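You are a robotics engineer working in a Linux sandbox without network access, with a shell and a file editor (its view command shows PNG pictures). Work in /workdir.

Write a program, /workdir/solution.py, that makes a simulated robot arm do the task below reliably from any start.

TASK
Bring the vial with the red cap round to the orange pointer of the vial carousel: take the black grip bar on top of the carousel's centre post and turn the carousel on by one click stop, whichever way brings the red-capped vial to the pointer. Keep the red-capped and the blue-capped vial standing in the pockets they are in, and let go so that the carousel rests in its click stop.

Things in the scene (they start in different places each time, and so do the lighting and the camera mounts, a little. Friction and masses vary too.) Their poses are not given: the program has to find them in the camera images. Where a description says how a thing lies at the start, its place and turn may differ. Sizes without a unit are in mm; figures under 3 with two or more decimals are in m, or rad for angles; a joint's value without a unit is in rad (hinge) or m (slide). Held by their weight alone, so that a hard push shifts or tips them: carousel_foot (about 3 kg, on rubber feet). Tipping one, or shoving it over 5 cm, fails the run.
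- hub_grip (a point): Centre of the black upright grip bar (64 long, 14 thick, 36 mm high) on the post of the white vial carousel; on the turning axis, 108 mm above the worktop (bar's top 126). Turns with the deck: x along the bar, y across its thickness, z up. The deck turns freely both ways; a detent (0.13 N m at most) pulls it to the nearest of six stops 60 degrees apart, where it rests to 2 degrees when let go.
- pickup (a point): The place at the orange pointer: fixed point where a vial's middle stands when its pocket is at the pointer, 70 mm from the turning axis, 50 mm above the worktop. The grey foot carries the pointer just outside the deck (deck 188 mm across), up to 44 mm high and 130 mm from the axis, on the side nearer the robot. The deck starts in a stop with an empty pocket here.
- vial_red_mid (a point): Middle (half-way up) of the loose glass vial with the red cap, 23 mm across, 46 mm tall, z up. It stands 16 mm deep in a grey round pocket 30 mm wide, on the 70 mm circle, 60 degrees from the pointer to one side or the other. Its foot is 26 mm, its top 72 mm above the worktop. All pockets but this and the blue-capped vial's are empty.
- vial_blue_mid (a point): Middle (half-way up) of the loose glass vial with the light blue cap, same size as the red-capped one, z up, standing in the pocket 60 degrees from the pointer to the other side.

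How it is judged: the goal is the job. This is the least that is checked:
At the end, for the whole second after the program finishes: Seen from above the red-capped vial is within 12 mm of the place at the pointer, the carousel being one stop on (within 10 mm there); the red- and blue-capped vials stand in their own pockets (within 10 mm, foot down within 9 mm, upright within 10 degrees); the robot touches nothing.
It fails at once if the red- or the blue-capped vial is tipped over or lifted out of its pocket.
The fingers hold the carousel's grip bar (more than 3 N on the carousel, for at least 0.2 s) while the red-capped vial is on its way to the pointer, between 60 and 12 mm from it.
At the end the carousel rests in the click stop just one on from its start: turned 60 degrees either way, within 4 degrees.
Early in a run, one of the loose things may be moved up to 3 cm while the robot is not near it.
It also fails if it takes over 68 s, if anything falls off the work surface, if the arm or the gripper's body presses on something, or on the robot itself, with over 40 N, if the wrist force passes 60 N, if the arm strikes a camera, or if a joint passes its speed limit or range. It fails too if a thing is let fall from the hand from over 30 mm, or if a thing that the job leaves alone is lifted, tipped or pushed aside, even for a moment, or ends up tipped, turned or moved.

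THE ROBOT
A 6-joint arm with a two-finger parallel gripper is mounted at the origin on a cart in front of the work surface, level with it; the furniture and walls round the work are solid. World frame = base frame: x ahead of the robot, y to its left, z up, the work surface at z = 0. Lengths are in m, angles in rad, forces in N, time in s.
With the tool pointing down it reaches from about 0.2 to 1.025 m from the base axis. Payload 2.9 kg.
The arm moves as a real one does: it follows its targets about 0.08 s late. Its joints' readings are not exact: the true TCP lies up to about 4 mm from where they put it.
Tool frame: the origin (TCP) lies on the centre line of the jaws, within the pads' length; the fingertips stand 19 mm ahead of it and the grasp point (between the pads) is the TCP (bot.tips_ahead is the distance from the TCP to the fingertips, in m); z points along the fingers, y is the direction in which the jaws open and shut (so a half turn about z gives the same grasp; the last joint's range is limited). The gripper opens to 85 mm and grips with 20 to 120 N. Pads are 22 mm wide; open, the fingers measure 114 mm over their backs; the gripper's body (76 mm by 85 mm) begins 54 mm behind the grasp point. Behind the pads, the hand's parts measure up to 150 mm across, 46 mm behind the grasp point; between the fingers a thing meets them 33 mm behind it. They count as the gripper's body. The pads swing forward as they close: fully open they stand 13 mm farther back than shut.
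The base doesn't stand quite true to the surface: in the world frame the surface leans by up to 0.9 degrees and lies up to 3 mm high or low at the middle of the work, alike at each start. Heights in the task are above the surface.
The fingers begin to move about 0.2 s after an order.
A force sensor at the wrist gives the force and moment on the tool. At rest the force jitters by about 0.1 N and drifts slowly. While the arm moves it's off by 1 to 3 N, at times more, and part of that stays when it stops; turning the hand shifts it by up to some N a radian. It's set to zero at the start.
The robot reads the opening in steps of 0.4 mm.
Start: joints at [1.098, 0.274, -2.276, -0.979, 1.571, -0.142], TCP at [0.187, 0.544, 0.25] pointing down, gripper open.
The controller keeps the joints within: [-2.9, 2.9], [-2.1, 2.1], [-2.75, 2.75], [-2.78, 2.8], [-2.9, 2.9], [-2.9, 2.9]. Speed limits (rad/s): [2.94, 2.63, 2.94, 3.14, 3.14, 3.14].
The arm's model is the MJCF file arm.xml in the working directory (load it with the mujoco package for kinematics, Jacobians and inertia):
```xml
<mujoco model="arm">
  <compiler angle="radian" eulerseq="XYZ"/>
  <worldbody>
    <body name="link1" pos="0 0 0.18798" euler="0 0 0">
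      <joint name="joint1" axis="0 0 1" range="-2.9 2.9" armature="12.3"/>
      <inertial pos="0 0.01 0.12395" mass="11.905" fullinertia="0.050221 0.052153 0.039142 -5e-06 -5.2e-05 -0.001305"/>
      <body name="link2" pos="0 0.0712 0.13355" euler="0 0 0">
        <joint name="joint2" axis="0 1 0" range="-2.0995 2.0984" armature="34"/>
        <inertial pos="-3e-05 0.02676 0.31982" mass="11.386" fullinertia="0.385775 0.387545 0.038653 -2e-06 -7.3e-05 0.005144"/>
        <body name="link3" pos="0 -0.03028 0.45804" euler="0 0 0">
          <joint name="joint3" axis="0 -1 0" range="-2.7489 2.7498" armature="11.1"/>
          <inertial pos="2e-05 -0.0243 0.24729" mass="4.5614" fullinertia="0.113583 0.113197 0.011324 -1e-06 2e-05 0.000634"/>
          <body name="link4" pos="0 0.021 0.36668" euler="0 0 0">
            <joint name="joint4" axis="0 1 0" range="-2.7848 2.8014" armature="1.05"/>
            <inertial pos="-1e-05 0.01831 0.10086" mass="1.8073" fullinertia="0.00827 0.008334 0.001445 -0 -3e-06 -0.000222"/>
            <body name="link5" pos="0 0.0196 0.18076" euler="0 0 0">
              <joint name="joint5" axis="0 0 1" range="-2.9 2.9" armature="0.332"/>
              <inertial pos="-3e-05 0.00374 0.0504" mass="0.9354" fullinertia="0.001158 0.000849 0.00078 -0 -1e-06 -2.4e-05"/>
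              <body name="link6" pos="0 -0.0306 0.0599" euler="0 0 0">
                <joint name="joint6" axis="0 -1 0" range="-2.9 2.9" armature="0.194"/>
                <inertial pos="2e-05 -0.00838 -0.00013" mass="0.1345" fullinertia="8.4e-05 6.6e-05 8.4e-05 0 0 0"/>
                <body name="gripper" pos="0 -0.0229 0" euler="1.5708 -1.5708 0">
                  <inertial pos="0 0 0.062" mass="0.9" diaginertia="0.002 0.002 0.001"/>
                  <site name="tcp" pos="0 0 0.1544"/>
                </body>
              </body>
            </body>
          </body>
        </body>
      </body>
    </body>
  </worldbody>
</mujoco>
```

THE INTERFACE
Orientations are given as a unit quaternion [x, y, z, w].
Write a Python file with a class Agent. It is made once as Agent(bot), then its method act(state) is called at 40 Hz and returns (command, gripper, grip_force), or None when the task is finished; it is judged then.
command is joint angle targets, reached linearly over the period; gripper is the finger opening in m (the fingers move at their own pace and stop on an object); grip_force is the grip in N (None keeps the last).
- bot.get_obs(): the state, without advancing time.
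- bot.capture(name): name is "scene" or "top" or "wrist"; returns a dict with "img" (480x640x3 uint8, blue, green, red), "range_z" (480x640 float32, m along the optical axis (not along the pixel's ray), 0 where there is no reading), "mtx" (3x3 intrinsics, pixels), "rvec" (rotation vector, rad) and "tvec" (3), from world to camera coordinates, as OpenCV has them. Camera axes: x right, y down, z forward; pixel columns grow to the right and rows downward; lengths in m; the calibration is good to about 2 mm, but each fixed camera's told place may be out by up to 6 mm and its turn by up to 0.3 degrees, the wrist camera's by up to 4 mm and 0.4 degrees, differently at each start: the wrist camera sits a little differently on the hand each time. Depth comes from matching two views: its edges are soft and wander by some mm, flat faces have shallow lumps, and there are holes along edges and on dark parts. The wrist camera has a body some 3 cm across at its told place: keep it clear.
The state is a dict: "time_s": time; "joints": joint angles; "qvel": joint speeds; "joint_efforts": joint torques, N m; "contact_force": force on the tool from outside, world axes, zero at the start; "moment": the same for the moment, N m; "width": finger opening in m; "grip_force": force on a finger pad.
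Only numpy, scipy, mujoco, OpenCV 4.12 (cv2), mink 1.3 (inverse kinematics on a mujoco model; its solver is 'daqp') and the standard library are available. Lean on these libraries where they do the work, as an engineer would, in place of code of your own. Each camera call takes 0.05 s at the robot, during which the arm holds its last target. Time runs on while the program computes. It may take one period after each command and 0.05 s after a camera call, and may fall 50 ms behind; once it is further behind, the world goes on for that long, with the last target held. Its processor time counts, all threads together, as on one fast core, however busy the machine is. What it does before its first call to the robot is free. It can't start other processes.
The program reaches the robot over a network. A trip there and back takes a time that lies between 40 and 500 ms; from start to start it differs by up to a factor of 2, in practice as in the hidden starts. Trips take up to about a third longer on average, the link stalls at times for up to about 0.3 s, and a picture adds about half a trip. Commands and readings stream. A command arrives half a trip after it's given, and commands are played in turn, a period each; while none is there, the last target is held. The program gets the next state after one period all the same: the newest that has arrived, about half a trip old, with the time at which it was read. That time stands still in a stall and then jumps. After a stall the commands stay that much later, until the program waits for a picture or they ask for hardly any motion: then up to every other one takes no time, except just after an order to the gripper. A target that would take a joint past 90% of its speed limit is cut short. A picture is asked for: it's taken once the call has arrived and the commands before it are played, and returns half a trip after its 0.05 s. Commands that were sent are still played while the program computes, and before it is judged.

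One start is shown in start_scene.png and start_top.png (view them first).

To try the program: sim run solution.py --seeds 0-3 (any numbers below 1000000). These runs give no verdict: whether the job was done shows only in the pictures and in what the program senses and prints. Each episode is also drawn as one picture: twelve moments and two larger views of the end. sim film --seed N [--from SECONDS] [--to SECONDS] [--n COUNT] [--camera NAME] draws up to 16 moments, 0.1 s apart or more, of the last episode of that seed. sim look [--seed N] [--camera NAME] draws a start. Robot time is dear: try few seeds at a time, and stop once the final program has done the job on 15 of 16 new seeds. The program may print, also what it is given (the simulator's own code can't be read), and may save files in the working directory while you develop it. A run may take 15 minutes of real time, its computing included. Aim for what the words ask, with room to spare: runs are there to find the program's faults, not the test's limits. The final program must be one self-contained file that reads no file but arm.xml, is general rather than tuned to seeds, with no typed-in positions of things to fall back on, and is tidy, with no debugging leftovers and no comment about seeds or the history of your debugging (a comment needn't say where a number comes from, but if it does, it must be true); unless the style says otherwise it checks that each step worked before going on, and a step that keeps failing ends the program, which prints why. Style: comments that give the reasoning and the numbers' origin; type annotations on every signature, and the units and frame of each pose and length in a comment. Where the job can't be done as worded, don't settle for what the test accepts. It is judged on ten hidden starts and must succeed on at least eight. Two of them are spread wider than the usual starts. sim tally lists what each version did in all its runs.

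View /workdir/start_scene.png

View /workdir/start_top.png

```bash
cd /workdir; ls -la; cat arm.xml | head -5; sim --help; sim run --help; sim look --help; sim film --help; python -V; nproc
```

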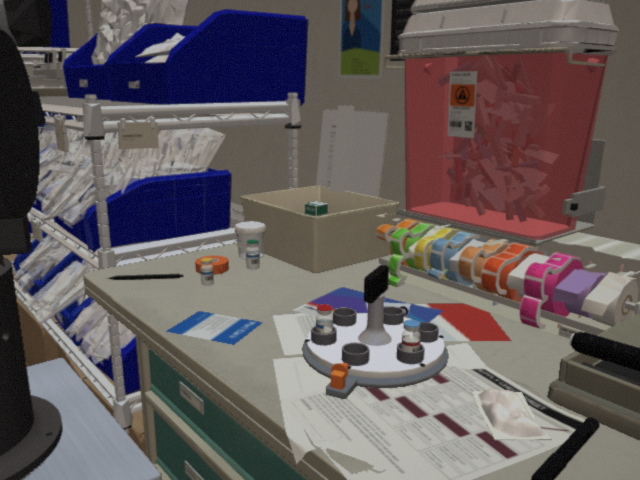

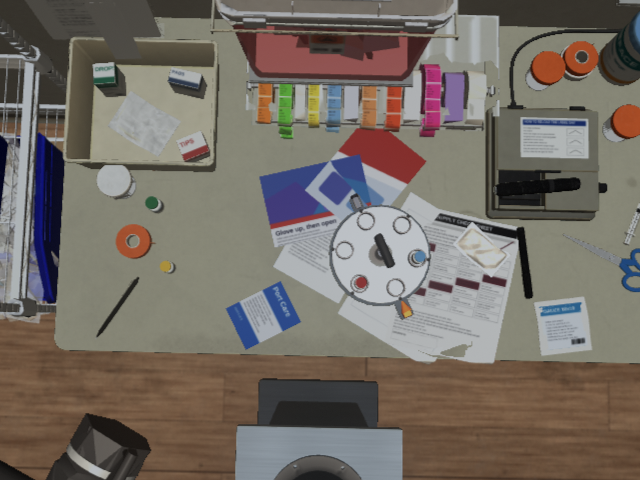

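```text
total 852
drwxr-xr-x  3 agent agent   4096 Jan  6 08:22 .
drwxr-xr-x 23 root  root    4096 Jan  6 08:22 ..
-rw-r--r--  1 agent agent   2091 Jan  1  1970 arm.xml
drwxr-xr-x  2 agent agent   4096 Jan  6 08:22 pics
-rw-r--r--  1 agent agent 495079 Jan  1  1970 start_scene.png
-rw-r--r--  1 agent agent 357682 Jan  1  1970 start_top.png
<mujoco model="arm">
  <compiler angle="radian" eulerseq="XYZ"/>
  <worldbody>
    <body name="link1" pos="0 0 0.18798" euler="0 0 0">
      <joint name="joint1" axis="0 0 1" range="-2.9 2.9" armature="12.3"/>
usage: sim [-h] {run,look,film,tally} ...

positional arguments:
  {run,look,film,tally}

options:
  -h, --help            show this help message and exit
usage: sim run [-h] [--seeds SEEDS] [--film] program

positional arguments:
  program

options:
  -h, --help     show this help message and exit
  --seeds SEEDS
  --film
usage: sim look [-h] [--seed SEED] [--camera CAMERA]

options:
  -h, --help       show this help message and exit
  --seed SEED
  --camera CAMERA
usage: sim film [-h] [--seed SEED] [--from START] [--to STOP] [--n N]
                [--camera CAMERA]

options:
  -h, --help       show this help message and exit
  --seed SEED
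  --from START
  --to STOP
  --n N
  --camera CAMERA
Python 3.13.15
4
```

```bash
cd /workdir; for s in 1 2 3 4 5 6; do sim look --seed $s --camera top; done; sim look --seed 1 --camera wrist; sim look --seed 1; ls pics; sim tally
```

```text
picture: /workdir/pics/look_1.png
picture: /workdir/pics/look_2.png
picture: /workdir/pics/look_3.png
picture: /workdir/pics/look_4.png
picture: /workdir/pics/look_5.png
picture: /workdir/pics/look_6.png
picture: /workdir/pics/look_7.png
picture: /workdir/pics/look_8.png
look_1.png
look_2.png
look_3.png
look_4.png
look_5.png
look_6.png
look_7.png
look_8.png
no runs yet
```

```bash
cd /workdir; python -c "
import cv2,numpy as np
im=[cv2.imread(f'pics/look_{i}.png') for i in range(1,9)]
print([i.shape for i in im])
im=[cv2.resize(i,(640,480)) for i in im]
cv2.imwrite('m.png',np.vstack([np.hstack(im[:3]),np.hstack(im[3:6]),np.hstack(im[6:]+[im[0]*0])]))"
```

View /workdir/m.png

```text
[(480, 640, 3), (480, 640, 3), (480, 640, 3), (480, 640, 3), (480, 640, 3), (480, 640, 3), (480, 640, 3), (480, 640, 3)]
```

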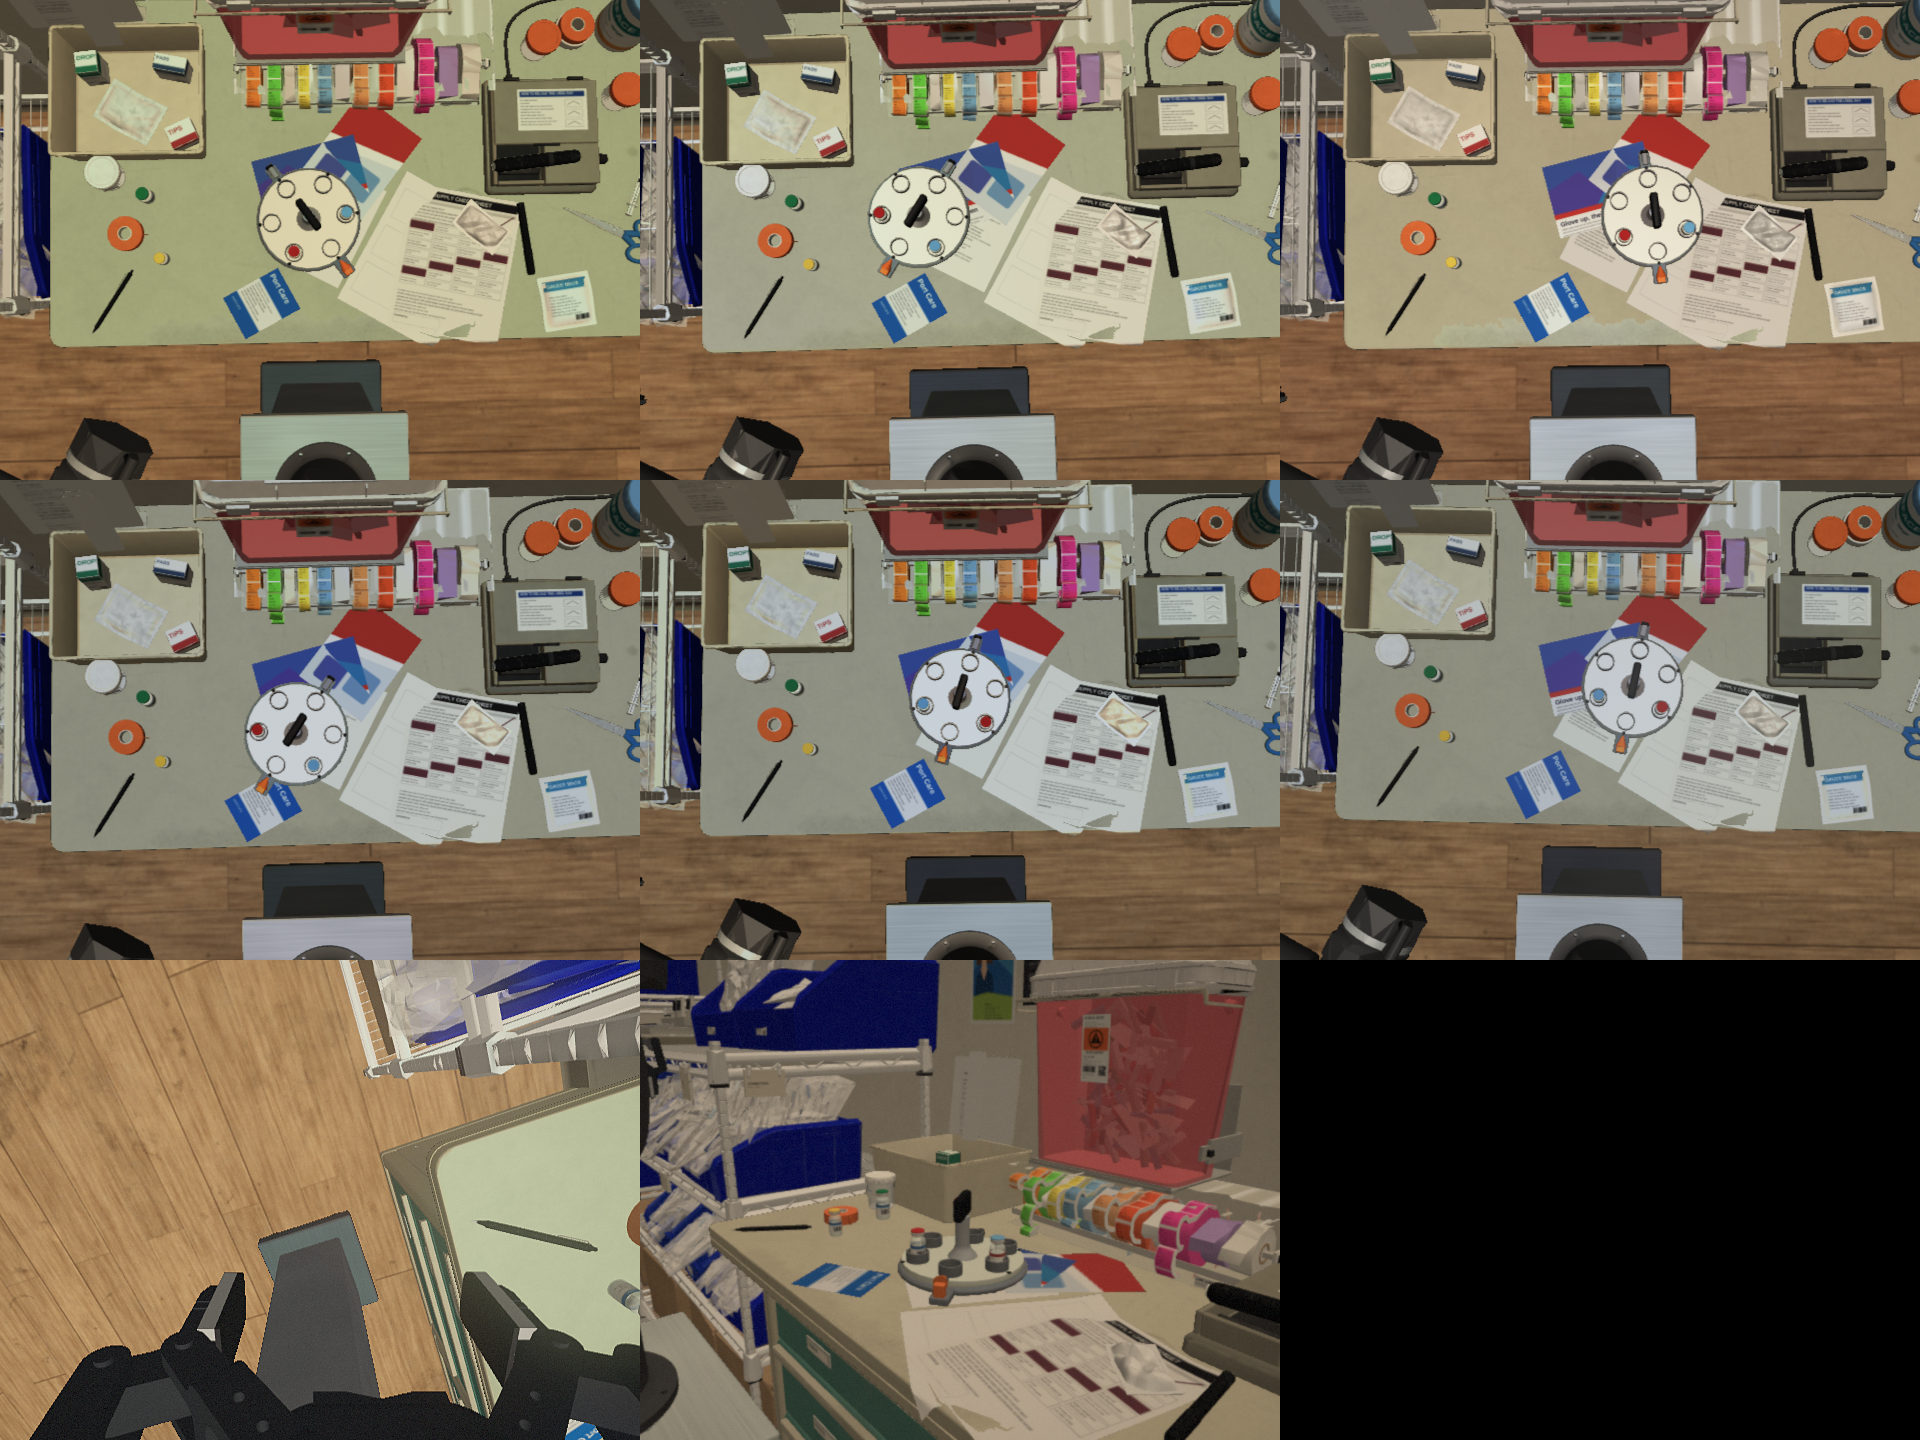

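```bash
cd /workdir; mkdir -p data; cat > cap.py <<'E'
import pickle,time,numpy as np
class Agent:
    def __init__(s,bot):
        s.bot=bot; s.n=0
    def act(s,st):
        s.n+=1
        if s.n<12:
            print(st['time_s']); return st['joints'],0.085,None
        d={'st':st}
        for c in ('top','scene','wrist'):
            d[c]=s.bot.capture(c); print(c,s.bot.get_obs()['time_s'])
        print(st, s.bot.tips_ahead, dir(s.bot))
        pickle.dump(d,open(f'data/cap_{time.time():.0f}_{np.random.randint(1000)}.pkl','wb'))
        return None
E
sim run cap.py --seeds 1-2; ls data
```

```text
seed 1: ran (3.31 s)
  peaks (forces smoothed over 0.04 s; joint_speed as a share of its limit): {'wrist_N': 0.03, 'joint_speed': 0.0}
  printed:
    0.0
    0.0
    0.0
    0.0
    0.0
    0.0
    0.0
    0.0
    0.0167
    0.0417
    0.0667
    top 0.6583
    scene 1.275
    wrist 1.8417
    {'time_s': 0.1083, 'joints': array([ 1.09768723,  0.27427887, -2.27619113, -0.97846603,  1.57080963,
           -0.1423063 ]), 'qvel': array([ 9.85084408e-05, -2.62473244e-04,  2.35998480e-04, -7.49766623e-05,
            6.50345407e-04,  1.12821224e-04]), 'joint_efforts': array([ 3.20037656e-02, -4.00445235e+01,  1.99214817e+01, -8.79901804e+00,
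            3.32705349e-04,  6.26989592e-03]), 'contact_force': array([ 0.08447804, -0.05418747,  0.01380774]), 'moment': array([ 0.00479492, -0.00019964,  0.00043125]), 'grip_force': 0.0, 'width': 0.08557000000000001} 0.019 ['IKError', '__class__', '__delattr__', '__dict__', '__dir__', '__doc__', '__eq__', '__format__', '__ge__', '__getattribute__', '__getstate__', '__gt__', '__hash__', '__init__', '__init_subclass__', '__le__', '__lt__', '__module__', '__ne__', '__new__', '__reduce__', '__reduce_ex__', '__repr__', '__setattr__', '__sizeof__', '__str__', '__subclasshook__', '__weakref__', 'capture', 'get_obs', 'tips_ahead']
seed 2: ran (3.4 s)
  peaks (forces smoothed over 0.04 s; joint_speed as a share of its limit): {'wrist_N': 0.03, 'joint_speed': 0.0}
  printed:
    0.0
    0.0
    0.0
    0.0
    0.0
    0.0
    0.0
    0.0
    0.0
    0.0
    0.025
    top 0.775
    scene 1.3917
    wrist 1.9
    {'time_s': 0.0333, 'joints': array([ 1.09770203,  0.27430186, -2.27618807, -0.97847262,  1.57080365,
           -0.14230398]), 'qvel': array([ 1.15546098e-04, -1.59652872e-04,  9.78748361e-04,  5.66338202e-05,
            3.59251945e-05,  2.62295019e-05]), 'joint_efforts': array([ 2.01903070e-02, -4.00662627e+01,  1.99168780e+01, -8.63377057e+00,
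           -8.82474342e-03, -1.00397162e-02]), 'contact_force': array([-0.12933798, -0.06713977,  0.02373337]), 'moment': array([-0.00037368, -0.00074882, -0.00217374]), 'grip_force': 0.0, 'width': 0.08557000000000001} 0.019 ['IKError', '__class__', '__delattr__', '__dict__', '__dir__', '__doc__', '__eq__', '__format__', '__ge__', '__getattribute__', '__getstate__', '__gt__', '__hash__', '__init__', '__init_subclass__', '__le__', '__lt__', '__module__', '__ne__', '__new__', '__reduce__', '__reduce_ex__', '__repr__', '__setattr__', '__sizeof__', '__str__', '__subclasshook__', '__weakref__', 'capture', 'get_obs', 'tips_ahead']
seed 1 drawn, picture: /workdir/pics/film_2_1.png
seed 2 drawn, picture: /workdir/pics/film_2_2.png
2 run
cap_1799223955_624.pkl
cap_1799223955_838.pkl
```

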